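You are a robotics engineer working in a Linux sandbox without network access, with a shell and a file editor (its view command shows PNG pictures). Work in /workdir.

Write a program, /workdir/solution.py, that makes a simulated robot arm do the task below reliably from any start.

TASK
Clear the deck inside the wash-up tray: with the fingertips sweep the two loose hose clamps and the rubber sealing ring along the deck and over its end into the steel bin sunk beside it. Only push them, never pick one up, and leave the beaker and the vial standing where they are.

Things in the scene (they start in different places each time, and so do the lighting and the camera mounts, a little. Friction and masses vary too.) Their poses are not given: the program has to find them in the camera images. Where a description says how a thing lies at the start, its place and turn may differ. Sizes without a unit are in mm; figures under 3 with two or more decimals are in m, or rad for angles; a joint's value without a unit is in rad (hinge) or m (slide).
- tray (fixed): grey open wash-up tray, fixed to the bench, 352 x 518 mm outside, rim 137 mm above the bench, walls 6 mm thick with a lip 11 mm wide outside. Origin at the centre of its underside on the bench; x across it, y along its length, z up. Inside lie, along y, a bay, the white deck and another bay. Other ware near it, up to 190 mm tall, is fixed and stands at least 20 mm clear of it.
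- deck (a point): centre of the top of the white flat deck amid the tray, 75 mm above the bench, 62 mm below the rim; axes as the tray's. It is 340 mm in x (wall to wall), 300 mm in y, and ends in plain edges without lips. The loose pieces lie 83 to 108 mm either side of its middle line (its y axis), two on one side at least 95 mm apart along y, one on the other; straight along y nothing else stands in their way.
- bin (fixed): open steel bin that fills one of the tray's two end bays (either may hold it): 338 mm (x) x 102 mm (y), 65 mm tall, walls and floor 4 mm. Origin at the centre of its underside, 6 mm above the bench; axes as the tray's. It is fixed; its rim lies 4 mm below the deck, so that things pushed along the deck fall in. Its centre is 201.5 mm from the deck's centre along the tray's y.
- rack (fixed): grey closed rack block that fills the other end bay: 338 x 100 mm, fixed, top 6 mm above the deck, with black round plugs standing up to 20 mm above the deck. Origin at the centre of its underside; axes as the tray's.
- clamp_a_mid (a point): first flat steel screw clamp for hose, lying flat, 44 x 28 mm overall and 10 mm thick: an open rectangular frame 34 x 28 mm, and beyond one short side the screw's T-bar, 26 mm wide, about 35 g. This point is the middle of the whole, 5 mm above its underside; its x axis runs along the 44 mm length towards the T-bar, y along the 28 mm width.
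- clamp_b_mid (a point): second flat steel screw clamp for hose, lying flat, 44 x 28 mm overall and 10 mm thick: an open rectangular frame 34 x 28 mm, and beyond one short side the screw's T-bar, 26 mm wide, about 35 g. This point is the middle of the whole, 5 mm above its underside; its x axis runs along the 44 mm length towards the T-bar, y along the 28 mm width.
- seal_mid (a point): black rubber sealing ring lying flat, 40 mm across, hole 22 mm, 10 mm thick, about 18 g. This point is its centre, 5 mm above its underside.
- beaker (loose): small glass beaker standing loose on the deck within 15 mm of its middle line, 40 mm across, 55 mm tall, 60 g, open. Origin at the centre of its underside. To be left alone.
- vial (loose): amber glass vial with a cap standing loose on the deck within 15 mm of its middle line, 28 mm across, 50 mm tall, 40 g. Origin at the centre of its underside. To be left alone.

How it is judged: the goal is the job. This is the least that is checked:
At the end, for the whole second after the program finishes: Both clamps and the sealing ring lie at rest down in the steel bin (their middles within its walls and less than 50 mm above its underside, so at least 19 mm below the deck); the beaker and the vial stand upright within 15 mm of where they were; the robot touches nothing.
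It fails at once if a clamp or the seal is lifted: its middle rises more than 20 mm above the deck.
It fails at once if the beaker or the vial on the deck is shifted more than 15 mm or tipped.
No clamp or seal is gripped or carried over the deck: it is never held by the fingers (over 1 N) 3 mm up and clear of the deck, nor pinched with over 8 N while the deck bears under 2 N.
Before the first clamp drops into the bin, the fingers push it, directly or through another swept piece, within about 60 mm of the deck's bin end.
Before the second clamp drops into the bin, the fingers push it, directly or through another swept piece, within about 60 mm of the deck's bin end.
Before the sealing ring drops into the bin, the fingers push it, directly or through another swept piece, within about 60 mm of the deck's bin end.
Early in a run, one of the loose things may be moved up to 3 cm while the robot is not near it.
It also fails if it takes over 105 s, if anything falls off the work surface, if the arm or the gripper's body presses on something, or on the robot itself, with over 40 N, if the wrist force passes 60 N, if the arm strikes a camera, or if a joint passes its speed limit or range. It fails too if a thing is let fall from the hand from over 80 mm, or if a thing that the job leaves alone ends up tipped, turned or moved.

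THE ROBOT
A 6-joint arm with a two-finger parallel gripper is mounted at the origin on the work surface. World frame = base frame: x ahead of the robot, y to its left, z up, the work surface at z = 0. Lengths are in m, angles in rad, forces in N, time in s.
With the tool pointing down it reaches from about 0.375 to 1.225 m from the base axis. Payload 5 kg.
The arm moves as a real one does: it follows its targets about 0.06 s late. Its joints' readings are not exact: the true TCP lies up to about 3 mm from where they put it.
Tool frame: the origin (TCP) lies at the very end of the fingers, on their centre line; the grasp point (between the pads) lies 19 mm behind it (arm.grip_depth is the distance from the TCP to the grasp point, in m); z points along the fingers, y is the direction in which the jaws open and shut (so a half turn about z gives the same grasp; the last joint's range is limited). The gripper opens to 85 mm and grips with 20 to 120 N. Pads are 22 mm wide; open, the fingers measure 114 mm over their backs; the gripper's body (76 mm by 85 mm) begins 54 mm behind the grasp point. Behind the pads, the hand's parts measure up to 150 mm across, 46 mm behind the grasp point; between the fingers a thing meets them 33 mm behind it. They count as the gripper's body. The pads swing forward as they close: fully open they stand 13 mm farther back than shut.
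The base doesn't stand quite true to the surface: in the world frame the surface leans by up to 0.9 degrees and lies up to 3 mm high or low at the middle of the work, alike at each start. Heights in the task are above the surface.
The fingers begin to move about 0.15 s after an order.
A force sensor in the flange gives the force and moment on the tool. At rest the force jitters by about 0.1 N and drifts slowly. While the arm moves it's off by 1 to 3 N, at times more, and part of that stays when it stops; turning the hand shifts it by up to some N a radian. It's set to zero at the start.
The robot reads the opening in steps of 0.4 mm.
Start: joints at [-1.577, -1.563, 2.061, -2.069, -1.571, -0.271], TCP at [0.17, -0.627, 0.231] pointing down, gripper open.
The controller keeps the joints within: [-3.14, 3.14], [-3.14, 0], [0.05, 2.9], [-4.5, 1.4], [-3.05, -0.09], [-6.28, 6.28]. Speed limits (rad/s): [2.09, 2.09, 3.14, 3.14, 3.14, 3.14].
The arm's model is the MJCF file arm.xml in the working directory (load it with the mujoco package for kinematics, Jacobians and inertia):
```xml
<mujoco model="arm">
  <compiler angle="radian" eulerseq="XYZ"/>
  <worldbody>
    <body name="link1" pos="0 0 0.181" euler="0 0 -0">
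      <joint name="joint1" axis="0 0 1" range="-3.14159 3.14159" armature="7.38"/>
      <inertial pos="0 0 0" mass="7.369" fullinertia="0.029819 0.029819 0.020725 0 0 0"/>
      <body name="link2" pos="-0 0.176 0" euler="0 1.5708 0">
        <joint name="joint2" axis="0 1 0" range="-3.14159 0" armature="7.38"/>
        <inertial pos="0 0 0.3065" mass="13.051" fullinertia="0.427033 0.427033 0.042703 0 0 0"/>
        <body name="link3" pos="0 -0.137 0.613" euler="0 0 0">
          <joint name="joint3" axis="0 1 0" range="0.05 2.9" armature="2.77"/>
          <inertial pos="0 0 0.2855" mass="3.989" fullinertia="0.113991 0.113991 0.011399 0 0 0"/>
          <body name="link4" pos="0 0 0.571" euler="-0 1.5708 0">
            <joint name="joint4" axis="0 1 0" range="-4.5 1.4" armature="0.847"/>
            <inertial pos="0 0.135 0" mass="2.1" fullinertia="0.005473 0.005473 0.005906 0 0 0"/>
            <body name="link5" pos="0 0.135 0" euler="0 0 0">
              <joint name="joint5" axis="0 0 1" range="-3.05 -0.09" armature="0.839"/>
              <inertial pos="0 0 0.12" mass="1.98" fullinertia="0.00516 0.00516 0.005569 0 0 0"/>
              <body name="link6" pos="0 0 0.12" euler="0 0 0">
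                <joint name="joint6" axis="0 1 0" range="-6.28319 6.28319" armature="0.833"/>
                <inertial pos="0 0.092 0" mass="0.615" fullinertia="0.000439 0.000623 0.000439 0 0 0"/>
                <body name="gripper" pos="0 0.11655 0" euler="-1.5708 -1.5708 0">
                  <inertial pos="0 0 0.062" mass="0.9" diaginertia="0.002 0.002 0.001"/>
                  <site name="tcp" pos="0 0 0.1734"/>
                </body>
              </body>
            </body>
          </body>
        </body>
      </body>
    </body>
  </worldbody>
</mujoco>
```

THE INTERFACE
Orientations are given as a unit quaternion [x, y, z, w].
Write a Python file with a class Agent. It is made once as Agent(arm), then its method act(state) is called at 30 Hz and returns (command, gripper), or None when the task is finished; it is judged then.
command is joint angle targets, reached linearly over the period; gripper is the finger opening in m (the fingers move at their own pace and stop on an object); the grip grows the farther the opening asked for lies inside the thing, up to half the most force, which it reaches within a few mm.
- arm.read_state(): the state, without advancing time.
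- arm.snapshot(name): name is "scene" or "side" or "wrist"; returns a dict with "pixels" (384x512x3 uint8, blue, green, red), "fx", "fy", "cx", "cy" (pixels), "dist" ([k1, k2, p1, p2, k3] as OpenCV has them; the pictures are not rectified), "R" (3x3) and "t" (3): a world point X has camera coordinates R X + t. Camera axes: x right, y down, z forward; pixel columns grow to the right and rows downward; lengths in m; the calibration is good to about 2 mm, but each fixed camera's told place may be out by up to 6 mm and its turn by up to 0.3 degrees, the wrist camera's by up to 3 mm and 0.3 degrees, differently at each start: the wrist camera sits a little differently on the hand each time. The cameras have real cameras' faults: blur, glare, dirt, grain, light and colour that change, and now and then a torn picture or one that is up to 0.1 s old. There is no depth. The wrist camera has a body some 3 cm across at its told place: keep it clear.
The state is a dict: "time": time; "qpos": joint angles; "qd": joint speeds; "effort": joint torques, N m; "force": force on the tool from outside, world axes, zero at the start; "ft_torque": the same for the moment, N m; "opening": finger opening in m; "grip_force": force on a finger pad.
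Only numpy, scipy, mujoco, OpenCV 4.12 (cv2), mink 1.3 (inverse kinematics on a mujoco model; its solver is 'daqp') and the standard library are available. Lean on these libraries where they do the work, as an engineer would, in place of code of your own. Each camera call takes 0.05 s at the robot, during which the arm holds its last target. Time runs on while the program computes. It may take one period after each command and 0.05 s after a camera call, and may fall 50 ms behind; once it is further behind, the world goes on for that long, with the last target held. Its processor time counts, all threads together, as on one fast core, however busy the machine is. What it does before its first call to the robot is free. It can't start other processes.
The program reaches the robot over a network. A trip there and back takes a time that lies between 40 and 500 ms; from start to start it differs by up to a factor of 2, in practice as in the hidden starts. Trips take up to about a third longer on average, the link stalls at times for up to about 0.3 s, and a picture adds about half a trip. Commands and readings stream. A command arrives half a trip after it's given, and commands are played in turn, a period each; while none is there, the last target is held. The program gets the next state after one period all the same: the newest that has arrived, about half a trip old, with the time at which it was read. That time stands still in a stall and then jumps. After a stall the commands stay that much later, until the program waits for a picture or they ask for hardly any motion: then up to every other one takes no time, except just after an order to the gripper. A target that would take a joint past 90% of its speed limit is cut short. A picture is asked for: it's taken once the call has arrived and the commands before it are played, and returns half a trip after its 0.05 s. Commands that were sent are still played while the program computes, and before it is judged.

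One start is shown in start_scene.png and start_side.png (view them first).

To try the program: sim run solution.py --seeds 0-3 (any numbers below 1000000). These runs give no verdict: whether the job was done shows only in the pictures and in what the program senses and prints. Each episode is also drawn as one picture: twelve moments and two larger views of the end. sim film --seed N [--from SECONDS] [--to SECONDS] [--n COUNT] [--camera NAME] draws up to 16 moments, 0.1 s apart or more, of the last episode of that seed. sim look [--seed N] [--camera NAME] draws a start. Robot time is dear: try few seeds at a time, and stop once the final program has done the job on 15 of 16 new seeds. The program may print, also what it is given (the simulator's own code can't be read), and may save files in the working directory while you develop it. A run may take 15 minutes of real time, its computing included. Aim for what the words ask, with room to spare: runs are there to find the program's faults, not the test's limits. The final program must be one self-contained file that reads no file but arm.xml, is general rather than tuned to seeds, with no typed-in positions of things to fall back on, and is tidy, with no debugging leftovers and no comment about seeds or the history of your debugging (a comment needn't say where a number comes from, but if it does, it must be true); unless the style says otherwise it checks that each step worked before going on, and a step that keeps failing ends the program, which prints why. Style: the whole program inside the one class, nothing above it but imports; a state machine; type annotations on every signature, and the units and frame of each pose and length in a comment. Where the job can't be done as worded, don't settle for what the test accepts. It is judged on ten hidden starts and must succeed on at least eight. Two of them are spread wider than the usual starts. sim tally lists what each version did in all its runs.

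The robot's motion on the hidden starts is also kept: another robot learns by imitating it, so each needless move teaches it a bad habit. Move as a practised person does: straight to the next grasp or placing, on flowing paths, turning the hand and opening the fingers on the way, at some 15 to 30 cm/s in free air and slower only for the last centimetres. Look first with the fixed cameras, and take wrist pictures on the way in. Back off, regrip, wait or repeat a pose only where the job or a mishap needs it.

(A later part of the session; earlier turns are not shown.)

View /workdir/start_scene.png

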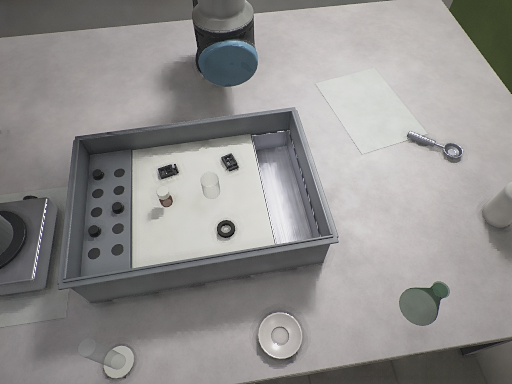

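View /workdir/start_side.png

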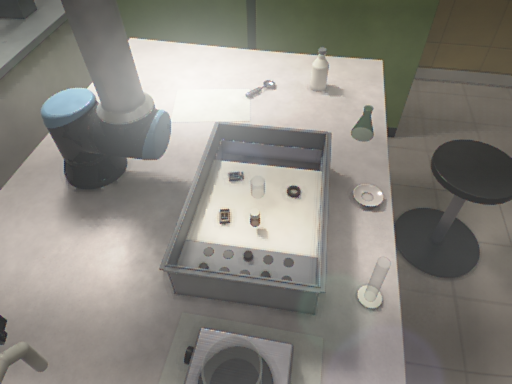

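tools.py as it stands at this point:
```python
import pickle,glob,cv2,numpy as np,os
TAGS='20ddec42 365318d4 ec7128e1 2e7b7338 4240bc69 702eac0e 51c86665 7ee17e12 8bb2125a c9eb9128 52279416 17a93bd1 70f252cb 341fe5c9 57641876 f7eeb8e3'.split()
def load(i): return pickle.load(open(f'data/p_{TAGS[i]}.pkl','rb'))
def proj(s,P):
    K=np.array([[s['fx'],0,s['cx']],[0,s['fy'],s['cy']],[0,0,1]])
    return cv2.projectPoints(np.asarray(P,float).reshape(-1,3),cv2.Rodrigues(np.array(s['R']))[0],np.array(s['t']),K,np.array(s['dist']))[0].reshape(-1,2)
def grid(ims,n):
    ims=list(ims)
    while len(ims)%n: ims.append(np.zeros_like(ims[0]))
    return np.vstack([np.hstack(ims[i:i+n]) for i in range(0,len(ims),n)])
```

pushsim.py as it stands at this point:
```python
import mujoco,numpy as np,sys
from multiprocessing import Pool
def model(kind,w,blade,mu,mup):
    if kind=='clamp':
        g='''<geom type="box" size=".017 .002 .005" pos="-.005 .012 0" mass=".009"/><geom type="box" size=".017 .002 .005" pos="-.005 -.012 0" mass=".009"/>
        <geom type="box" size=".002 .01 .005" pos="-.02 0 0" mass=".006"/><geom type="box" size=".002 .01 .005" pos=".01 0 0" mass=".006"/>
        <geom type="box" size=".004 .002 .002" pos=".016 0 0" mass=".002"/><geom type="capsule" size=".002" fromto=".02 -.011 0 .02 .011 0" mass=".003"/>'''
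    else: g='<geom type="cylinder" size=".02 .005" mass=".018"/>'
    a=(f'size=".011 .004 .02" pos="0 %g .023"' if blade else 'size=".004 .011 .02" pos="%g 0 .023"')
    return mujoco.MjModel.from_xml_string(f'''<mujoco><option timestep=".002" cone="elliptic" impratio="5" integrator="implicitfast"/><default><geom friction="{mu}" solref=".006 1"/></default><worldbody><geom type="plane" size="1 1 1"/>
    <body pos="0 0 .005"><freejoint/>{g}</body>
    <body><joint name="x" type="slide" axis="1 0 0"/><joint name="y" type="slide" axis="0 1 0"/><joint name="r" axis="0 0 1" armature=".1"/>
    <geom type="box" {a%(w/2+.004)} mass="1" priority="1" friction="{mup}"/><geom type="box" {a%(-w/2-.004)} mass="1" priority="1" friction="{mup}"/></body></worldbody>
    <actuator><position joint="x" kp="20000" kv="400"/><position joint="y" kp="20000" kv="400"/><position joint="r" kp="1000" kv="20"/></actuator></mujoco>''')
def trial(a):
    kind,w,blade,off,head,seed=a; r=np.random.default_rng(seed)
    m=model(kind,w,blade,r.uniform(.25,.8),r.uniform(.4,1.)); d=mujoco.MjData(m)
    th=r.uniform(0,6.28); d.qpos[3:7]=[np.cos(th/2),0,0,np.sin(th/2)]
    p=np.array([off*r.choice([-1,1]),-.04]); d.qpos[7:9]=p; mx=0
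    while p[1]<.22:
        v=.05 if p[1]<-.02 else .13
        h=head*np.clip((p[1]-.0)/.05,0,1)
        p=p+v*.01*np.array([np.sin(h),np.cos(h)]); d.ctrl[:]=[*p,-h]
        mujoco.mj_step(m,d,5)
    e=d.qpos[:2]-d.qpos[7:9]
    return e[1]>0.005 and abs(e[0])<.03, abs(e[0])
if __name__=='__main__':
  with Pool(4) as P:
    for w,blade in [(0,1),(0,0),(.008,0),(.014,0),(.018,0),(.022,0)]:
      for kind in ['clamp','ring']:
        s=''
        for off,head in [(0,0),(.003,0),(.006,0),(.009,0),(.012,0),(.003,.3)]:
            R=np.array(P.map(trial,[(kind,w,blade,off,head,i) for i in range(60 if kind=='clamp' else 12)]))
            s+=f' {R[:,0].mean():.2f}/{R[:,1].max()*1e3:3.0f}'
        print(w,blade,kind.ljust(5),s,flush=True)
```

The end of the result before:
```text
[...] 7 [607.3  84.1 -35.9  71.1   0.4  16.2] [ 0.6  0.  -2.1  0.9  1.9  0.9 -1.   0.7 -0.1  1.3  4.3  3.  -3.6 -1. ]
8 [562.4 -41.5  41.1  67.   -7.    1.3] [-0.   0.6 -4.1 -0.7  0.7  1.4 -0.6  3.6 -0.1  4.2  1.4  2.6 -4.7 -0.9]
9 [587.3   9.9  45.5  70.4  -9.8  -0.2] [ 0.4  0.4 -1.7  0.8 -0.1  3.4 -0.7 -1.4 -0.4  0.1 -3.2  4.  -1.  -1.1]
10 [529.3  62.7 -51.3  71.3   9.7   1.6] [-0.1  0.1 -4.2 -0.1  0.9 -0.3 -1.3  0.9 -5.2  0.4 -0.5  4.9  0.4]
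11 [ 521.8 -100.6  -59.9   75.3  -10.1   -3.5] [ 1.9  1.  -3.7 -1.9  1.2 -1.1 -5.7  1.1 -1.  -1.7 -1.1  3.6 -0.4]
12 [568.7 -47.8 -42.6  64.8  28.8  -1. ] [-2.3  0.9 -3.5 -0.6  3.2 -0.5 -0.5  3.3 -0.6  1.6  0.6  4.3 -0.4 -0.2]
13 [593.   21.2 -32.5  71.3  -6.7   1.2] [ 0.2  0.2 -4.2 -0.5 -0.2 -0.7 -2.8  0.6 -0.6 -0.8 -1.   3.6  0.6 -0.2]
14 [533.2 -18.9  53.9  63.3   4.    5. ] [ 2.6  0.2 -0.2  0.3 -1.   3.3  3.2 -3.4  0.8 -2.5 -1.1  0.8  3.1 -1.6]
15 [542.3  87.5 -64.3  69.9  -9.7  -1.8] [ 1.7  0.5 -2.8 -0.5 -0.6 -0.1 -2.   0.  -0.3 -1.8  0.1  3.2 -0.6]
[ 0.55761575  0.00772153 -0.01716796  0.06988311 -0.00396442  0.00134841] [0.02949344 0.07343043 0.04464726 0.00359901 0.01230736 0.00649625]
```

```bash
cd /workdir; python - <<'E'
import mujoco,numpy as np
from tools import *
m=mujoco.MjModel.from_xml_path('arm.xml');d=mujoco.MjData(m);x=load(0);d.qpos=x['state']['qpos'];mujoco.mj_kinematics(m,d)
R=d.site('tcp').xmat.reshape(3,3);p=d.site('tcp').xpos;print(R,p)
s=x['wrist'];print(R.T@(-s['R'].T@s['t']-p),s['R']@R)
E
sed -i 's/d.ctrl\[:\]=\[\*p,-h\]/d.ctrl[:]=[*p,0]/; s/for w,blade in .*/for w,blade in [(.018,0),(.022,0),(.024,0)]:/; s/for off,head in .*/for off,head in [(.003,.15),(.003,.25),(.006,.25),(.003,.4),(.006,.4)]:/' pushsim.py; python pushsim.py
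```

```text
[[ 2.61744138e-01 -9.65137299e-01 -6.51688177e-06]
 [-9.65137297e-01 -2.61744137e-01 -6.58953475e-05]
 [ 6.18923021e-05  2.35374066e-05 -9.99999998e-01]] [ 0.17009883 -0.6273466   0.23132736]
[ 0.08256264  0.02171099 -0.14225158] [[ 6.04247833e-04  9.99999815e-01  7.07603963e-05]
 [-9.48193489e-01  5.95424043e-04 -3.17692860e-01]
 [-3.17692844e-01  1.24870675e-04  9.48193673e-01]]
0.018 0 clamp  0.93/ 49 0.75/ 64 0.75/ 62 0.30/ 92 0.30/ 89
0.018 0 ring   1.00/  0 1.00/  1 1.00/  0 1.00/  1 1.00/  1
0.022 0 clamp  1.00/ 17 0.88/ 44 0.88/ 48 0.60/ 77 0.53/ 79
0.022 0 ring   1.00/  1 1.00/  0 1.00/  0 1.00/  1 1.00/  0
0.024 0 clamp  1.00/ 14 0.98/ 37 0.95/ 45 0.67/ 71 0.60/ 77
0.024 0 ring   1.00/  0 1.00/  0 1.00/  0 1.00/  0 1.00/  0
```

```bash
cd /workdir; cat > solution.py <<'E'
import itertools
from collections import deque
from typing import Any, Callable, Optional

import cv2
import mink
import mujoco
import numpy as np
from scipy.ndimage import gaussian_filter1d
from scipy.optimize import least_squares
from scipy.signal import convolve
from scipy.spatial.transform import Rotation


class Agent:
    RATE = 30.0
    DECK_HALF = np.array([0.170, 0.150])
    LIP_HALF = np.array([0.185, 0.268])
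    DECK_HEIGHT = 0.075
    RIM = 0.062
    BAY_Y = 0.2015
    BENCH_SLOPE = np.array([0.0, 0.0])
    PIECE_TOP = 0.010
    VIEW_HALF = np.array([0.170, 0.260])
    PIXEL = 0.001
    HOVER = 0.090
    FORK = 0.022

    def __init__(self, arm: Any) -> None:
        cv2.setNumThreads(1)
        self.arm = arm
        model = mujoco.MjModel.from_xml_path("arm.xml")
        self.config = mink.Configuration(model)
        self.task = mink.FrameTask("tcp", "site", position_cost=1.0, orientation_cost=0.3)
        self.limits = [mink.ConfigurationLimit(model)]
        self.path: deque[np.ndarray] = deque()

    def _joints(self, pose: np.ndarray) -> np.ndarray:
        turn = mink.SO3.from_z_radians(pose[3]) @ mink.SO3.from_x_radians(np.pi)
        self.task.set_target(mink.SE3.from_rotation_and_translation(turn, pose[:3]))
        for _ in range(2):
            speed = mink.solve_ik(self.config, [self.task], 1.0, "daqp", damping=1e-8, limits=self.limits)
            self.config.integrate_inplace(speed, 1.0)
        return self.config.q

    def _hand_pose(self, qpos: np.ndarray, opening: float) -> np.ndarray:
        tool = mink.Configuration(self.config.model, qpos).get_transform_frame_to_world("tcp", "site").as_matrix()
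        return np.array([*tool[:3, 3], np.arctan2(tool[1, 0], tool[0, 0]), opening])

    def _move(self, legs: list[tuple[np.ndarray, float]], blend: float = 0.4) -> None:
        poses, times = [self.pose], [0.0]
        for pose, speed in legs:
            step = pose - poses[-1]
            times.append(times[-1] + max(np.linalg.norm(step[:3]) / speed, abs(step[3]) / 1.5, 1e-3))
            poses.append(pose)
        window = np.hanning(round(blend * self.RATE) + 2)[1:-1]
        ticks = np.arange(2 - len(window), np.ceil(times[-1] * self.RATE) + len(window)) / self.RATE
        line = np.column_stack([np.interp(ticks, times, part) for part in np.transpose(poses)])
        self.path.extend(convolve(line, window[:, None] / window.sum(), mode="valid", method="direct"))

    def _frame(self, deck: np.ndarray) -> tuple[np.ndarray, np.ndarray]:
        lean = Rotation.from_rotvec([self.BENCH_SLOPE[1], -self.BENCH_SLOPE[0], 0.0])
        return (lean * Rotation.from_rotvec([0.0, 0.0, deck[3]])).as_matrix(), deck[:3]

    def _to_world(self, x: float, y: float, z: float, heading: float, opening: float) -> np.ndarray:
        axes, origin = self._frame(self.deck)
        yaw = self.deck[3] + np.pi / 2 - heading
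        yaw = (yaw + np.pi) % (2 * np.pi) - np.pi
        return np.array([*(axes @ [x, y, z] + origin), yaw, opening])

    def _picture(self, name: str) -> dict[str, Any]:
        return self._prepare(self.arm.snapshot(name))

    def _prepare(self, shot):
        shot = dict(shot)
        shot["K"] = np.array([[shot["fx"], 0, shot["cx"]], [0, shot["fy"], shot["cy"]], [0, 0, 1.0]])
        shot["grey"] = cv2.cvtColor(shot["pixels"], cv2.COLOR_BGR2GRAY).astype(np.float32) + 4.0
        return shot

    def _eye(self, shot: dict[str, Any], deck: np.ndarray) -> np.ndarray:
        axes, origin = self._frame(deck)
        return (-shot["R"].T @ shot["t"] - origin) @ axes

    def _project(self, shot: dict[str, Any], points: np.ndarray) -> np.ndarray:
        pixels = cv2.projectPoints(points.reshape(-1, 3), cv2.Rodrigues(shot["R"])[0], shot["t"], shot["K"], shot["dist"])[0]
        return pixels.reshape(*points.shape[:-1], 2).astype(np.float32)

    def _top_view(self, shot: dict[str, Any], image: np.ndarray, deck: np.ndarray, z: float, half: np.ndarray, pixel: float) -> np.ndarray:
        axes, origin = self._frame(deck)
        plane = shot["R"] @ axes @ np.array([[pixel, 0, -half[0]], [0, pixel, -half[1]], [0, 0, z]])
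        plane[:, 2] += shot["R"] @ origin + shot["t"]
        size = tuple(int(n) for n in np.round(2 * half / pixel) + 1)
        maps = cv2.initUndistortRectifyMap(shot["K"], shot["dist"], np.linalg.inv(plane), np.eye(3), size, cv2.CV_32FC1)
        return cv2.remap(image, *maps, cv2.INTER_LINEAR)

    def _search_deck(self, shots: list[dict[str, Any]]) -> np.ndarray:
        pixel, n = 0.006, 161
        centre = np.array([0.65, 0.0, self.DECK_HEIGHT, 0.0])
        half = np.full(2, pixel * (n - 1) / 2)
        layers = []
        for z, size, sign in ((0.0, self.DECK_HALF, 1), (self.RIM, self.LIP_HALF, -1)):
            view = np.mean([self._top_view(s, np.log(cv2.blur(s["grey"], (3, 3))), centre, z, half, pixel) for s in shots], axis=0)
            layers.append((sign * view, np.round(size / pixel).astype(int)))
        best, deck = -np.inf, centre
        for degrees in range(-60, 61, 3):
            turn = cv2.getRotationMatrix2D(((n - 1) / 2, (n - 1) / 2), degrees, 1.0)
            score = np.zeros((n, n), np.float32)
            for view, (hx, hy) in layers:
                turned = cv2.warpAffine(view, turn, (n, n), borderMode=cv2.BORDER_REPLICATE)
                for axis, reach, window in ((1, hx, (1, 2 * hy + 1)), (0, hy, (2 * hx + 1, 1))):
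                    step = cv2.blur(np.clip(np.roll(turned, -2, axis) - np.roll(turned, 2, axis), -0.3, 0.3), window)
                    score += np.roll(step, reach, axis) - np.roll(step, -reach, axis)
            _, peak, _, at = cv2.minMaxLoc(score)
            if peak > best:
                place = cv2.invertAffineTransform(turn) @ [*at, 1.0] * pixel - half
                best, deck = peak, centre + [*place, 0.0, np.radians(degrees)]
        return deck

    def _fit_deck(self, shot: dict[str, Any], deck: np.ndarray) -> tuple[np.ndarray, float]:
        eye = self._eye(shot, deck)
        along = np.linspace(-0.135, 0.135, 19)
        points, normals = [], []
        for side in (-1.0, 1.0):
            z = 0.0 if side * eye[0] < self.DECK_HALF[0] else self.RIM
            points += [(side * self.DECK_HALF[0], a + (eye[1] - a) * z / eye[2], z) for a in along]
            points += [(a, side * self.DECK_HALF[1], 0.0) for a in along]
            normals += [(side, 0.0, 0.0)] * len(along) + [(0.0, side, 0.0)] * len(along)
        points, normals = np.array(points), np.array(normals)
        axes, origin = self._frame(deck)
        offsets = np.arange(-0.020, 0.0201, 0.001)
        probes = (points[:, None] + normals[:, None] * offsets[:, None]) @ axes.T + origin
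        profiles = cv2.remap(shot["grey"], self._project(shot, probes), None, cv2.INTER_LINEAR)
        fall = -gaussian_filter1d(profiles, 1.2, axis=1, order=1) / profiles.max(axis=1, keepdims=True).clip(1.0)
        seen = profiles.min(axis=1) > 1.0
        found = seen & (fall.max(axis=1) > 0.025)
        edge = probes[np.arange(len(points)), fall.argmax(axis=1)]

        def misfit(change: np.ndarray) -> np.ndarray:
            new_axes, new_origin = self._frame(deck + np.insert(change, 2, 0.0))
            gaps = np.sum(((edge - new_origin) @ new_axes - points) * normals, axis=1)
            return np.concatenate([gaps[found], change * [0.1, 0.1, 0.2]])

        change = least_squares(misfit, np.zeros(3), loss="soft_l1", f_scale=0.001, ftol=1e-3).x
        fit = least_squares(misfit, change, loss="cauchy", f_scale=0.0015, ftol=1e-3)
        agreeing = np.sum(np.abs(fit.fun[:-3]) < 0.003)
        return deck + np.insert(fit.x, 2, 0.0), agreeing / max(seen.sum(), 10)

    def _rack_evidence(self, shot: dict[str, Any], deck: np.ndarray) -> float:
        pixel = 0.003
        view = self._top_view(shot, np.log(shot["grey"]), deck, 0.012, self.VIEW_HALF, pixel)
        view = cv2.GaussianBlur(view, (0, 0), 0.008 / pixel)
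        xx, yy, xy = (cv2.Sobel(view, -1, *order) for order in ((2, 0), (0, 2), (1, 1)))
        spots = ((xx + yy) / 2 - np.hypot((xx - yy) / 2, xy)).clip(0.0) ** 2
        y, x = np.indices(view.shape) * pixel - self.VIEW_HALF[::-1, None, None]
        bays = [spots[(np.abs(x) < 0.125) & (np.abs(y - side * self.BAY_Y) < 0.035)].sum() for side in (-1, 1)]
        return float(np.log((bays[1] + 1e-3) / (bays[0] + 1e-3)))

    def _shade(self, shot, deck, z):
        view = self._top_view(shot, shot["grey"], deck, z, self.DECK_HALF, self.PIXEL)
        eye = self._eye(shot, deck)
        y, x = np.indices(view.shape) * self.PIXEL - self.DECK_HALF[::-1, None, None]
        at_rim = x + (eye[0] - x) * (self.RIM - z) / (eye[2] - z)
        seen = (view > 1.0) & (np.maximum(np.abs(at_rim), np.abs(x)) < self.DECK_HALF[0] - 0.004) & (np.abs(y) < self.DECK_HALF[1] - 0.005)
        white = cv2.morphologyEx(cv2.GaussianBlur(view, (0, 0), 2.0) * seen, cv2.MORPH_CLOSE, np.ones((59, 59), np.uint8))
        return np.where(seen, view / white.clip(1.0), 1.0).astype(np.float32), seen
E
cat > t1.py <<'E'
from tools import *
from solution import Agent
import time
np.set_printoptions(linewidth=200,suppress=True,precision=3)
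a=Agent(None);o=[]
for i in range(16):
    d=load(i);t=time.process_time();S=[a._prepare(d[c]) for c in('scene','side')]
    k=a._search_deck(S);t1=time.process_time();F=[a._fit_deck(s,k) for s in S];t2=time.process_time()
    print(i,k,[(f[0]-k,round(float(f[1]),2)) for f in F],[round(a._rack_evidence(s,f[0]),1) for s,f in zip(S,F)],'%.2f %.2f'%(t1-t,t2-t1))
    for s,f in zip(S,F): o.append(np.clip(a._shade(s,f[0],.005)[0]*230,0,255).astype(np.uint8))
cv2.imwrite('z.png',grid(o,6))
E
python t1.py
```

View /workdir/z.png

```text
0 [ 0.554 -0.103  0.075 -0.052] [(array([-0.002,  0.006,  0.   , -0.016]), 0.97), (array([-0.005,  0.003,  0.   , -0.014]), 0.7)] [3.1, 5.6] 0.33 0.05
1 [0.519 0.101 0.075 0.052] [(array([0.002, 0.006, 0.   , 0.014]), 0.92), (array([-0.001,  0.002,  0.   ,  0.004]), 0.79)] [2.8, 5.3] 0.12 0.04
2 [ 0.595 -0.021  0.075 -0.052] [(array([-0.002,  0.005,  0.   , -0.002]), 1.0), (array([ 0.008,  0.004,  0.   , -0.002]), 0.96)] [3.5, 5.1] 0.11 0.04
3 [ 0.59  -0.102  0.075  0.   ] [(array([0.003, 0.003, 0.   , 0.012]), 0.99), (array([ 0.007, -0.   ,  0.   ,  0.01 ]), 0.76)] [4.2, 5.6] 0.11 0.04
4 [ 0.548  0.119  0.075 -0.052] [(array([-0.005, -0.004,  0.   , -0.003]), 0.78), (array([-0.002, -0.011,  0.   , -0.002]), 0.88)] [4.5, 4.9] 0.11 0.04
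5 [0.524 0.084 0.075 0.   ] [(array([-0.004,  0.003,  0.   , -0.024]), 0.84), (array([-0.006,  0.008,  0.   , -0.029]), 0.67)] [-3.8, -2.7] 0.11 0.04
6 [ 0.566 -0.03   0.075  0.   ] [(array([-0.002, -0.007,  0.   , -0.018]), 0.97), (array([ 0.002, -0.001,  0.   , -0.017]), 0.92)] [-5.3, -6.1] 0.13 0.03
7 [ 0.606  0.08   0.075 -0.052] [(array([0.002, 0.003, 0.   , 0.012]), 0.75), (array([0.001, 0.002, 0.   , 0.018]), 0.7)] [4.3, 6.5] 0.10 0.03
8 [ 0.568 -0.04   0.075  0.052] [(array([ 0.   , -0.001,  0.   , -0.011]), 1.0), (array([-0.005, -0.007,  0.   , -0.012]), 0.7)] [-4.2, -5.9] 0.10 0.03
9 [0.59  0.003 0.075 0.052] [(array([-0.   ,  0.008,  0.   , -0.01 ]), 0.82), (array([-0.001,  0.005,  0.   , -0.01 ]), 0.59)] [-6.3, -3.3] 0.09 0.03
10 [ 0.533  0.06   0.075 -0.052] [(array([-0.   ,  0.002,  0.   ,  0.003]), 0.97), (array([-0.004,  0.005,  0.   ,  0.003]), 0.83)] [2.9, 1.8] 0.10 0.03
11 [ 0.525 -0.096  0.075 -0.052] [(array([-0.004, -0.006,  0.   , -0.006]), 0.95), (array([-0.004, -0.003,  0.   , -0.009]), 1.0)] [-5.1, -5.7] 0.10 0.04
12 [ 0.575 -0.05   0.075 -0.052] [(array([0.003, 0.001, 0.   , 0.004]), 0.79), (array([-0.006,  0.001,  0.   ,  0.013]), 0.92)] [3.3, 5.9] 0.10 0.04
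13 [ 0.597  0.015  0.075 -0.052] [(array([-0.002,  0.006,  0.   ,  0.016]), 1.0), (array([-0.004,  0.005,  0.   ,  0.016]), 0.95)] [3.9, 5.1] 0.12 0.04
14 [ 0.537 -0.018  0.075  0.052] [(array([0.002, 0.   , 0.   , 0.001]), 0.97), (array([ 0.005, -0.011,  0.   ,  0.005]), 0.96)] [-4.3, -6.5] 0.12 0.03
15 [ 0.541  0.09   0.075 -0.052] [(array([ 0.004, -0.004,  0.   , -0.012]), 1.0), (array([ 0.004, -0.006,  0.   , -0.012]), 0.74)] [-5.0, -4.4] 0.11 0.04
```

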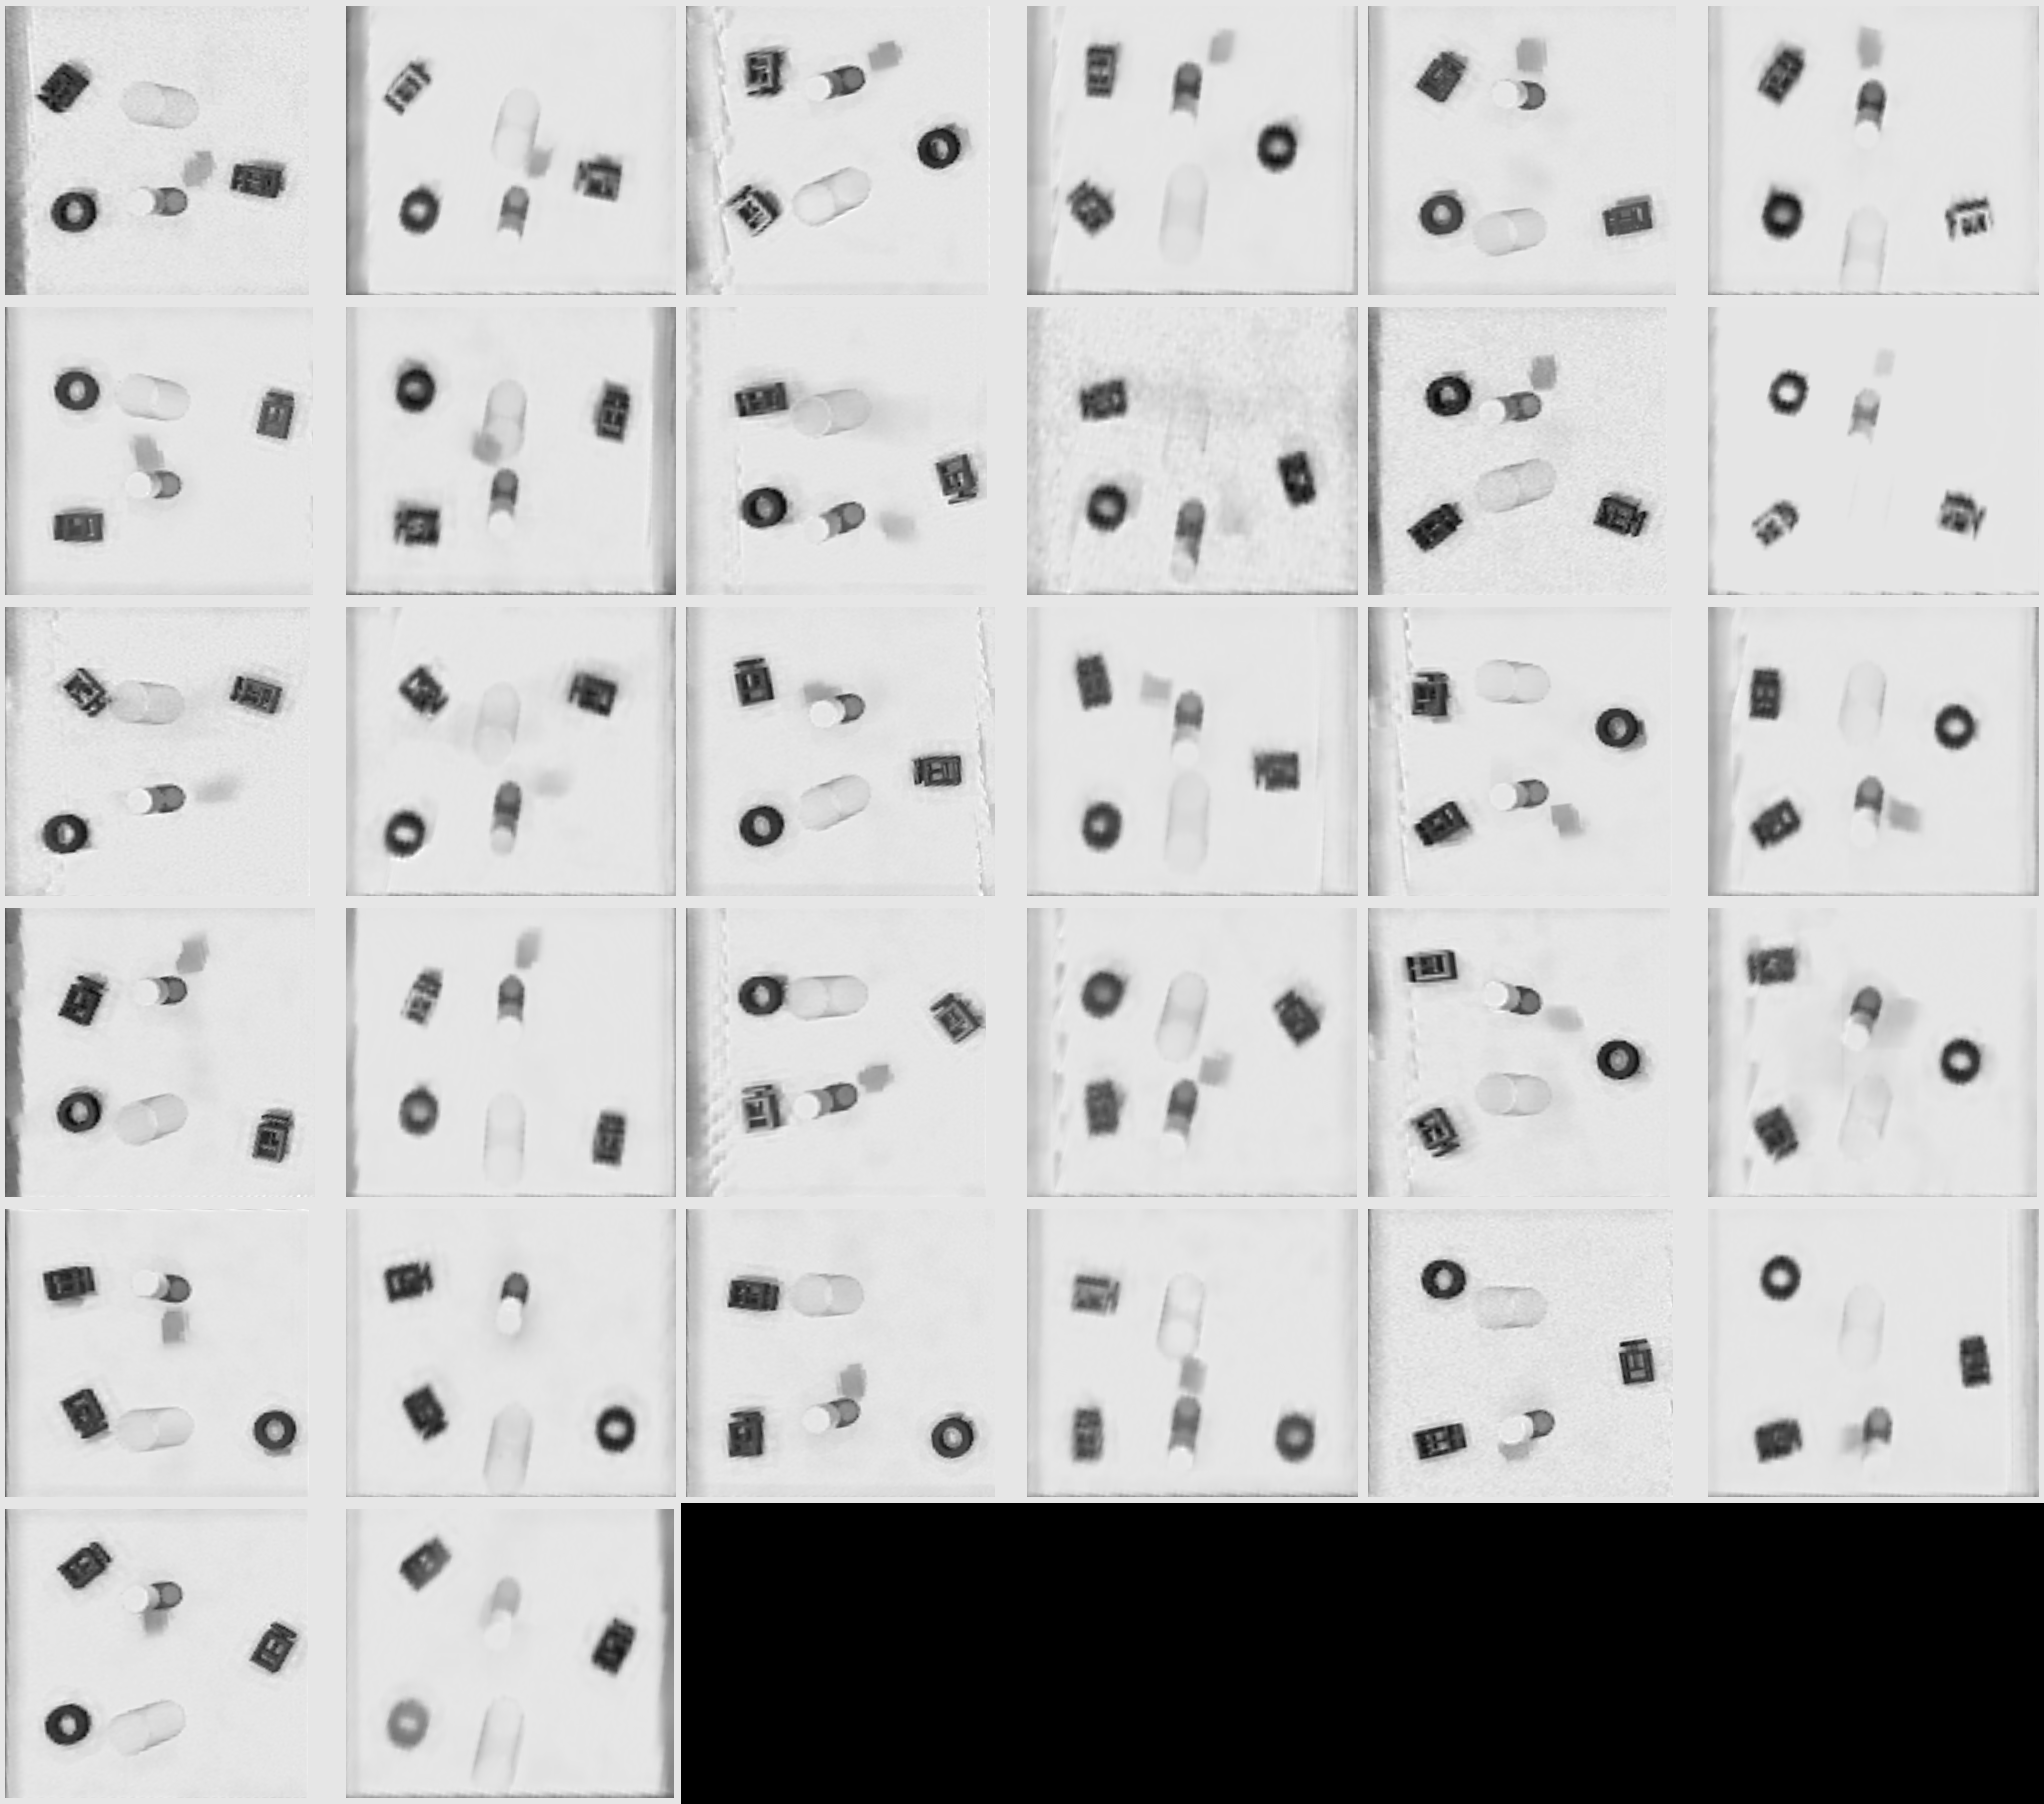

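```bash
cd /workdir; python - <<'E'
s=open('solution.py').read()
i=s.index("        white = cv2.morphologyEx")
s=s[:i]+'''        filled = np.where(seen, cv2.GaussianBlur(view, (0, 0), 2.0), np.percentile(view, 80))
        white = cv2.morphologyEx(filled, cv2.MORPH_CLOSE, np.ones((81, 1), np.uint8))
        return np.where(seen, view / white.clip(1.0), 1.0).astype(np.float32), seen

    def _find_pieces(self, shot, deck):
        shade, seen = self._shade(shot, deck, self.PIECE_TOP / 2)
        disc = cv2.getStructuringElement(cv2.MORPH_ELLIPSE, (43, 43)).astype(np.float32)
        cover = cv2.filter2D(np.clip((0.8 - shade) / 0.4, 0.0, 1.0), -1, disc / disc.sum())
        rows, columns = np.indices(shade.shape)
        cover[np.abs(columns * self.PIXEL - self.DECK_HALF[0]) < 0.030] = 0.0
        pieces = []
        while cover.max() > 0.15:
            _, peak, _, at = cv2.minMaxLoc(cover)
            distance = np.hypot(columns - at[0], rows - at[1])
            cover[distance < 36] = 0.0
            dark = np.percentile(shade[distance < 24], 12)
            mask = ((shade < dark + 0.4 * (1.0 - dark)) & (distance < 31)).astype(np.uint8)
            mask = cv2.morphologyEx(mask, cv2.MORPH_CLOSE, np.ones((5, 5), np.uint8))
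            mask = cv2.morphologyEx(mask, cv2.MORPH_OPEN, np.ones((3, 3), np.uint8))
            if not mask.any():
                continue
            hull = cv2.convexHull(cv2.findNonZero(mask))
            m = cv2.moments(hull)
            centre = np.array([m["m10"], m["m01"]]) / max(m["m00"], 1) * self.PIXEL - self.DECK_HALF
            pieces.append(dict(centre=centre, outline=hull[:, 0] * self.PIXEL - self.DECK_HALF, cover=peak, dark=dark, area=m["m00"]))
        return pieces
'''
open('solution.py','w').write(s)
E
cat > t2.py <<'E'
from tools import *
from solution import Agent
np.set_printoptions(linewidth=200,suppress=True,precision=3)
a=Agent(None)
for i in range(16):
    d=load(i);S=[a._prepare(d[c]) for c in('scene','side')]
    k=a._search_deck(S)
    for s in S:
        f=a._fit_deck(s,k)[0]
        print(i,' | '.join('%4.0f %4.0f c%.2f d%.2f a%4.0f'%(*p['centre']*1e3,p['cover'],p['dark'],p['area']) for p in sorted(a._find_pieces(s,f),key=lambda p:p['centre']@[1,.3])))
E
python t2.py
cat > exp_tail.py <<'E'

import pickle
Base=Agent
class Agent(Base):
    def act(self,state):
        self.state=state
        if not hasattr(self,'g'): self.g=self.run(); self.log=[]; self.shots=[]
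        try: p=next(self.g)
        except StopIteration:
            pickle.dump((self.log,self.shots,self.deck),open('data/e_%d.pkl'%(self.deck[0]*1e4),'wb')); return None
        self.pose=p
        self.log.append((state['time'],p,self._hand_pose(state['qpos'],state['opening']),state['force']))
        return self._joints(p),p[4]
    def go(self,legs):
        self._move(legs)
        while self.path: yield self.path.popleft()
    def run(self):
        self.config.update(self.state['qpos']); self.pose=self._hand_pose(self.state['qpos'],.085)
        S=[self._picture(c) for c in('scene','side')]; k=self._search_deck(S)
        self.deck=self._fit_deck(S[0],k)[0]
        if self._rack_evidence(S[0],self.deck)>0: self.deck[3]+=np.pi
        P=[p['centre'] for p in self._find_pieces(S[0],self.deck) if p['cover']>.5 and abs(p['centre'][0])>.06]
        print('deck',self.deck,np.round(P,3))
        pts=[]
        for sx in(-1,1):
            ys=[p[1] for p in P if p[0]*sx>0]
            y=next(y for y in np.arange(-.115,.13,.005) if all(abs(y-q)>.047 for q in ys))
            pts.append([(sx*.1,y),(sx*.1,.139)])
        first=True
        for x,y in pts[0]+pts[1][::-1]:
            h=self._to_world(x,y,.09,0,.022)
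            if first:
                top=h.copy(); top[2]=.24; mid=(self.pose+top)/2; mid[:2]*=.55/np.linalg.norm(mid[:2])
                yield from self.go([(mid,.3),(top,.3),(h,.2)]); first=False
            else: yield from self.go([(self.up,.2),(h,.25)])
            for _ in range(3): yield self.pose
            self.shots.append((self.pose,self.arm.snapshot('wrist'),self.arm.snapshot('scene')))
            self.up=h
            yield from self.go([(self._to_world(x,y,.02,0,.022),.2),(self._to_world(x,y,.007,0,.022),.05)])
            for _ in range(10): yield self.pose
            f0=self.state['force'][2]
            while self.state['force'][2]-f0<4 and self.pose[2]>.06: yield self.pose-[0,0,.004/30,0,0]
            print('touch',self._hand_pose(self.state['qpos'],0)[:3].round(4),self.pose[2].round(4))
        yield from self.go([(self.up,.2)])
E
cat solution.py exp_tail.py > exp.py; sim run exp.py --seeds 0-1
```

```text
0 -117  -51 c0.16 d0.33 a 555 | -108  -62 c0.89 d0.20 a1481 |  -96   61 c0.86 d0.19 a1438 |   73   28 c0.22 d0.34 a 580 |   88   30 c0.83 d0.27 a1470
0 -112  -53 c0.15 d0.53 a 599 | -103  -64 c0.44 d0.39 a1228 |  -92   60 c0.78 d0.27 a1256 |   90   28 c0.80 d0.29 a1345
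1  -86  -78 c0.76 d0.23 a1420 |  -95   57 c0.67 d0.23 a1394 |  -12  -68 c0.18 d0.47 a 648 |   88   -3 c0.88 d0.17 a1371
1  -91  -80 c0.68 d0.33 a1289 |  -92  -66 c0.19 d0.44 a 564 | -101   57 c0.83 d0.31 a1408 |   85   -3 c0.86 d0.18 a1318
2  -92  -74 c0.85 d0.29 a1466 |  -83  -85 c0.18 d0.39 a 568 |  -91   64 c0.84 d0.28 a1382 |   82   72 c0.16 d0.39 a 497 |   96   67 c0.79 d0.33 a1428
2 -100  -63 c0.19 d0.41 a 586 |  -91  -75 c0.77 d0.25 a1360 |  -82  -90 c0.15 d0.44 a 522 |  -91   64 c0.89 d0.16 a1339 |   94   68 c0.48 d0.36 a1201
3  -93  -61 c0.81 d0.28 a1350 | -106   77 c0.18 d0.38 a 510 |  -91   77 c0.77 d0.32 a1310 |  106  -36 c0.74 d0.36 a1336
3  -96  -62 c0.88 d0.18 a1286 |  -94   75 c0.87 d0.24 a1386 |  106  -53 c0.21 d0.35 a 566 |  103  -38 c0.78 d0.23 a1325
4 -103  -49 c0.24 d0.32 a 602 |  -89  -51 c0.78 d0.25 a1360 |  -87   57 c0.90 d0.15 a1398 |  106   29 c0.78 d0.30 a1442
4 -102  -47 c0.17 d0.41 a 558 |  -88  -51 c0.89 d0.27 a1478 |  -85   57 c0.85 d0.22 a1332 |  105   28 c0.78 d0.20 a1298 |  109   42 c0.19 d0.27 a 523
5  -85  -55 c0.91 d0.13 a1392 |  -97   76 c0.82 d0.16 a1420 |  -86   67 c0.23 d0.24 a 596 |  -15  -45 c0.27 d0.48 a 802 |   88   66 c0.90 d0.19 a1468 |  102   70 c0.19 d0.35 a 596
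5  -85  -59 c0.66 d0.24 a1162 |  -98   72 c0.44 d0.40 a1122 |   88   64 c0.62 d0.34 a1177
6  -83  -58 c0.68 d0.26 a1267 | -105   82 c0.85 d0.21 a1391 |   72  -61 c0.18 d0.43 a 538 |   86  -57 c0.75 d0.29 a1294
6  -88  -59 c0.79 d0.27 a1313 | -106   82 c0.79 d0.23 a1323 |   83  -58 c0.88 d0.23 a1396
7  -98  -70 c0.85 d0.21 a1391 |  -90   75 c0.84 d0.20 a1358 |   72   20 c0.17 d0.42 a 520 |   86   20 c0.77 d0.27 a1288
7 -102  -84 c0.17 d0.39 a 539 |  -99  -70 c0.78 d0.32 a1351 |  -91   74 c0.84 d0.29 a1352 |   85   20 c0.83 d0.34 a1432
8 -103  -56 c0.87 d0.20 a1409 | -104   80 c0.20 d0.27 a 566 |  -92   73 c0.85 d0.19 a1414 |   86  -23 c0.88 d0.21 a1392
8 -107  -71 c0.18 d0.34 a 518 | -108  -57 c0.78 d0.27 a1274 | -109   81 c0.18 d0.36 a 550 |  -97   73 c0.83 d0.28 a1397 |   81  -24 c0.78 d0.24 a1284
9  -88  -52 c0.85 d0.18 a1426 |  -81  -65 c0.19 d0.32 a 559 |  -91   60 c0.86 d0.18 a1395 |  103   85 c0.80 d0.23 a1448 |  108   70 c0.18 d0.43 a 608
9  -88  -56 c0.49 d0.38 a1112 |  -93   59 c0.74 d0.34 a1288 |  101   72 c0.17 d0.42 a 506 |   99   87 c0.73 d0.30 a1258
10  -89  -57 c0.85 d0.22 a1457 |  -89   55 c0.67 d0.29 a1332 |  -18   46 c0.28 d0.47 a 916 |  106  -36 c0.74 d0.31 a1454
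10  -90  -59 c0.86 d0.33 a1389 |  -89   55 c0.77 d0.39 a1482 |  -12   53 c0.21 d0.48 a 811 |   96  -47 c0.18 d0.44 a 594 |  105  -35 c0.86 d0.30 a1412
11 -116  -84 c0.20 d0.44 a 589 | -101  -85 c0.67 d0.21 a1296 |  -97   80 c0.80 d0.25 a1430 |  -88   92 c0.15 d0.45 a 556 |  -13  -51 c0.15 d0.52 a 645 |   86    8 c0.86 d0.17 a1310
11 -102  -86 c0.82 d0.34 a1414 |  -97   81 c0.84 d0.28 a1344 |   87    9 c0.80 d0.21 a1339
12 -101  -70 c0.87 d0.21 a1408 |  -87  -73 c0.20 d0.34 a 538 |  -85   61 c0.87 d0.24 a1448 |  -77   73 c0.17 d0.34 a 534 |  105   78 c0.81 d0.25 a1327
12 -103  -72 c0.85 d0.22 a1358 |  -89  -76 c0.16 d0.45 a 554 |  -86   61 c0.85 d0.22 a1369 |  -79   73 c0.17 d0.37 a 556 |  105   77 c0.79 d0.19 a1309
13  -98  -58 c0.83 d0.22 a1322 |  -83  -57 c0.19 d0.35 a 522 | -104   68 c0.15 d0.40 a 549 | -105   82 c0.87 d0.24 a1449 |  102   85 c0.82 d0.24 a1360
13  -97  -60 c0.62 d0.41 a1342 | -105   82 c0.66 d0.37 a1257 |  103   85 c0.80 d0.35 a1371
14  -90  -74 c0.83 d0.19 a1342 |  -93   89 c0.76 d0.18 a1291 |  -79   85 c0.19 d0.33 a 526 |  104    9 c0.79 d0.24 a1332
14  -93  -75 c0.75 d0.24 a1266 |  -96   87 c0.87 d0.27 a1354 |  100   -6 c0.16 d0.37 a 474 |  101    9 c0.73 d0.25 a1200
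15  -85  -88 c0.83 d0.23 a1402 |  -74  -97 c0.19 d0.34 a 556 | -102   71 c0.85 d0.21 a1396 |  104   -6 c0.78 d0.26 a1343 |  111  -18 c0.16 d0.36 a 510
15  -87  -90 c0.75 d0.30 a1326 |  -76 -100 c0.15 d0.48 a 554 | -104   71 c0.40 d0.56 a1433 |  104   -7 c0.81 d0.19 a1326 |  110  -19 c0.20 d0.33 a 572
seed 0: stopped at 10.29 s: the force at the wrist passed 60 N (10.29 s)
  peaks (forces smoothed over 0.04 s; joint_speed as a share of its limit): {'wrist_N': 60.32, 'joint_speed': 0.27}
  printed:
    deck [ 0.55289713 -0.09669681  0.075       3.07370583] [[ 0.108  0.062]
     [ 0.096 -0.061]
     [-0.088 -0.03 ]]
    touch [0.6605 0.0112 0.0734] 0.0713
seed 1: stopped at 22.63 s: the force at the wrist passed 60 N (22.63 s, 0.09 s of it while the program computed)
  peaks (forces smoothed over 0.04 s; joint_speed as a share of its limit): {'wrist_N': 61.68, 'joint_speed': 0.27}
  printed:
    deck [0.52066085 0.10712207 0.075      3.20842494] [[-0.088  0.003]
     [ 0.086  0.078]
     [ 0.095 -0.057]]
    touch [0.6128 0.2285 0.0744] 0.0731
    touch [ 0.6298 -0.0249  0.0731] 0.0717
    touch [ 0.4302 -0.0383  0.0721] 0.0707
seed 0 drawn, picture: /workdir/pics/film_18_0.png
seed 1 drawn, picture: /workdir/pics/film_18_1.png
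2 run
```

View /workdir/pics/film_18_1.png

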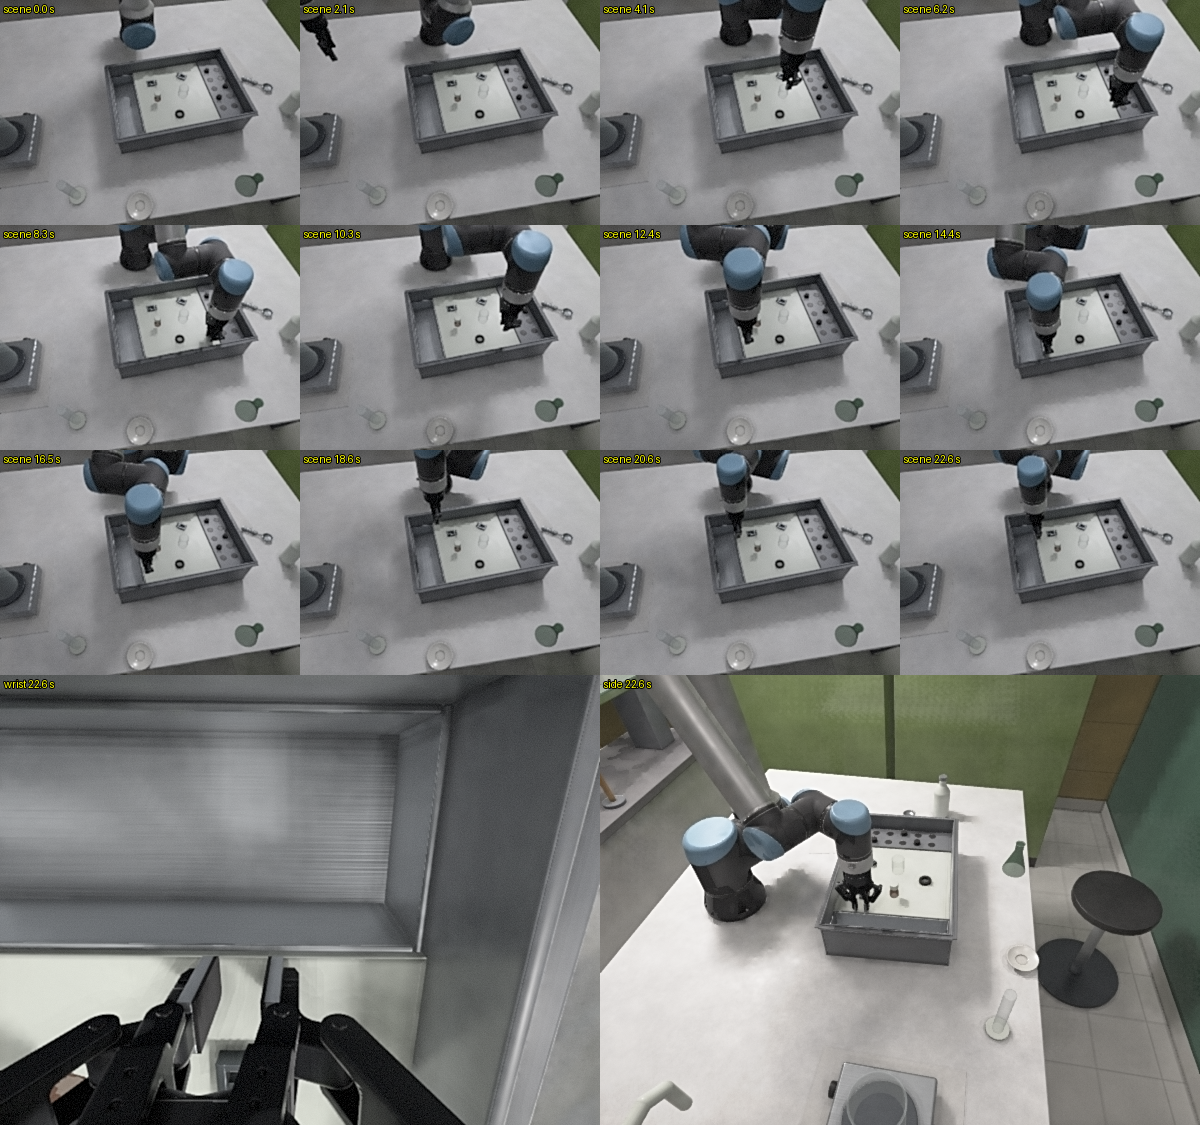

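```bash
cd /workdir; python - <<'E'
s=open('exp_tail.py').read()
s=s.replace("pts[0]+pts[1][::-1]","[pts[0][int(self.deck[0]*1e4)%2],pts[1][1-int(self.deck[0]*1e4)%2]]")
s=s.replace("""            yield from self.go([(self._to_world(x,y,.02,0,.022),.2),(self._to_world(x,y,.007,0,.022),.05)])""",
"""            low=h.copy(); low[2]=.0731+.0047*(h[0]-.63)+.0054*(h[1]+.025)+.003
            yield from self.go([(low+[0,0,.015,0,0],.2),(low,.04)])""")
s=s.replace("<4 and","<3 and").replace(".004/30",".0012/30").replace("range(10)","range(14)")
s=s.replace("""self.pose[2].round(4))""","""self.pose[2].round(4),round(low[2]-.003,4))
            yield self.pose+[0,0,.0005,0,0]""")
open('exp_tail.py','w').write(s)
E
cat solution.py exp_tail.py > exp.py; sim run exp.py --seeds 2-7
```

```text
seed 2: ran (21.38 s)
  peaks (forces smoothed over 0.04 s; joint_speed as a share of its limit): {'wrist_N': 27.53, 'joint_speed': 0.27}
  printed:
    deck [ 0.59329806 -0.01620828  0.075       3.08739836] [[ 0.092  0.074]
     [ 0.091 -0.064]
     [-0.096 -0.067]]
    touch [0.6994 0.0932 0.0741] 0.0734 0.0741
    touch [ 0.4859 -0.1496  0.0719] 0.0714 0.0718
seed 3: ran (19.72 s, 0.07 s of it while the program computed)
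  peaks (forces smoothed over 0.04 s; joint_speed as a share of its limit): {'wrist_N': 17.32, 'joint_speed': 0.27}
  printed:
    deck [ 0.59282184 -0.09894109  0.075       3.15400719] [[ 0.093  0.061]
     [ 0.091 -0.077]
     [-0.106  0.036]]
    touch [0.6915 0.0173 0.0736] 0.073 0.0736
    touch [ 0.4946 -0.2392  0.0717] 0.0712 0.0713
seed 4: ran (19.91 s)
  peaks (forces smoothed over 0.04 s; joint_speed as a share of its limit): {'wrist_N': 19.37, 'joint_speed': 0.28}
  printed:
    deck [0.54289313 0.11537586 0.075      3.08577933] [[ 0.087 -0.057]
     [ 0.089  0.051]
     [-0.106 -0.029]]
    touch [0.6492 0.2246 0.0746] 0.0742 0.0745
    touch [ 0.4353 -0.0178  0.0723] 0.0719 0.0722
seed 5: ran (20.11 s, 0.06 s of it while the program computed)
  peaks (forces smoothed over 0.04 s; joint_speed as a share of its limit): {'wrist_N': 26.58, 'joint_speed': 0.34}
  printed:
    deck [ 0.52024259  0.08659007  0.075      -0.02403479] [[-0.085 -0.055]
     [ 0.088  0.066]
     [-0.097  0.076]]
    touch [ 0.4175 -0.026   0.0721] 0.0716 0.0721
    touch [0.6236 0.2231 0.0745] 0.074 0.0744
seed 6: ran (21.02 s)
  peaks (forces smoothed over 0.04 s; joint_speed as a share of its limit): {'wrist_N': 24.51, 'joint_speed': 0.33}
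  printed:
    deck [ 0.56431685 -0.03655367  0.075      -0.01816974] [[-0.105  0.082]
     [ 0.086 -0.057]
     [-0.083 -0.058]]
    touch [0.4669 0.1042 0.0731] 0.0725 0.073
    touch [ 0.6623 -0.1534  0.0727] 0.072 0.0726
seed 7: ran (21.67 s)
  peaks (forces smoothed over 0.04 s; joint_speed as a share of its limit): {'wrist_N': 21.68, 'joint_speed': 0.28}
  printed:
    deck [0.60782264 0.08374223 0.075      3.10151522] [[ 0.098  0.07 ]
     [ 0.09  -0.075]
     [-0.086 -0.02 ]]
    touch [0.7124 0.1946 0.0747] 0.0741 0.0747
    touch [ 0.5024 -0.0512  0.0724] 0.0719 0.0724
seed 2 drawn, picture: /workdir/pics/film_24_2.png
seed 3 drawn, picture: /workdir/pics/film_24_3.png
seed 4 drawn, picture: /workdir/pics/film_24_4.png
seed 5 drawn, picture: /workdir/pics/film_24_5.png
seed 6 drawn, picture: /workdir/pics/film_24_6.png
seed 7 drawn, picture: /workdir/pics/film_24_7.png
6 run
```

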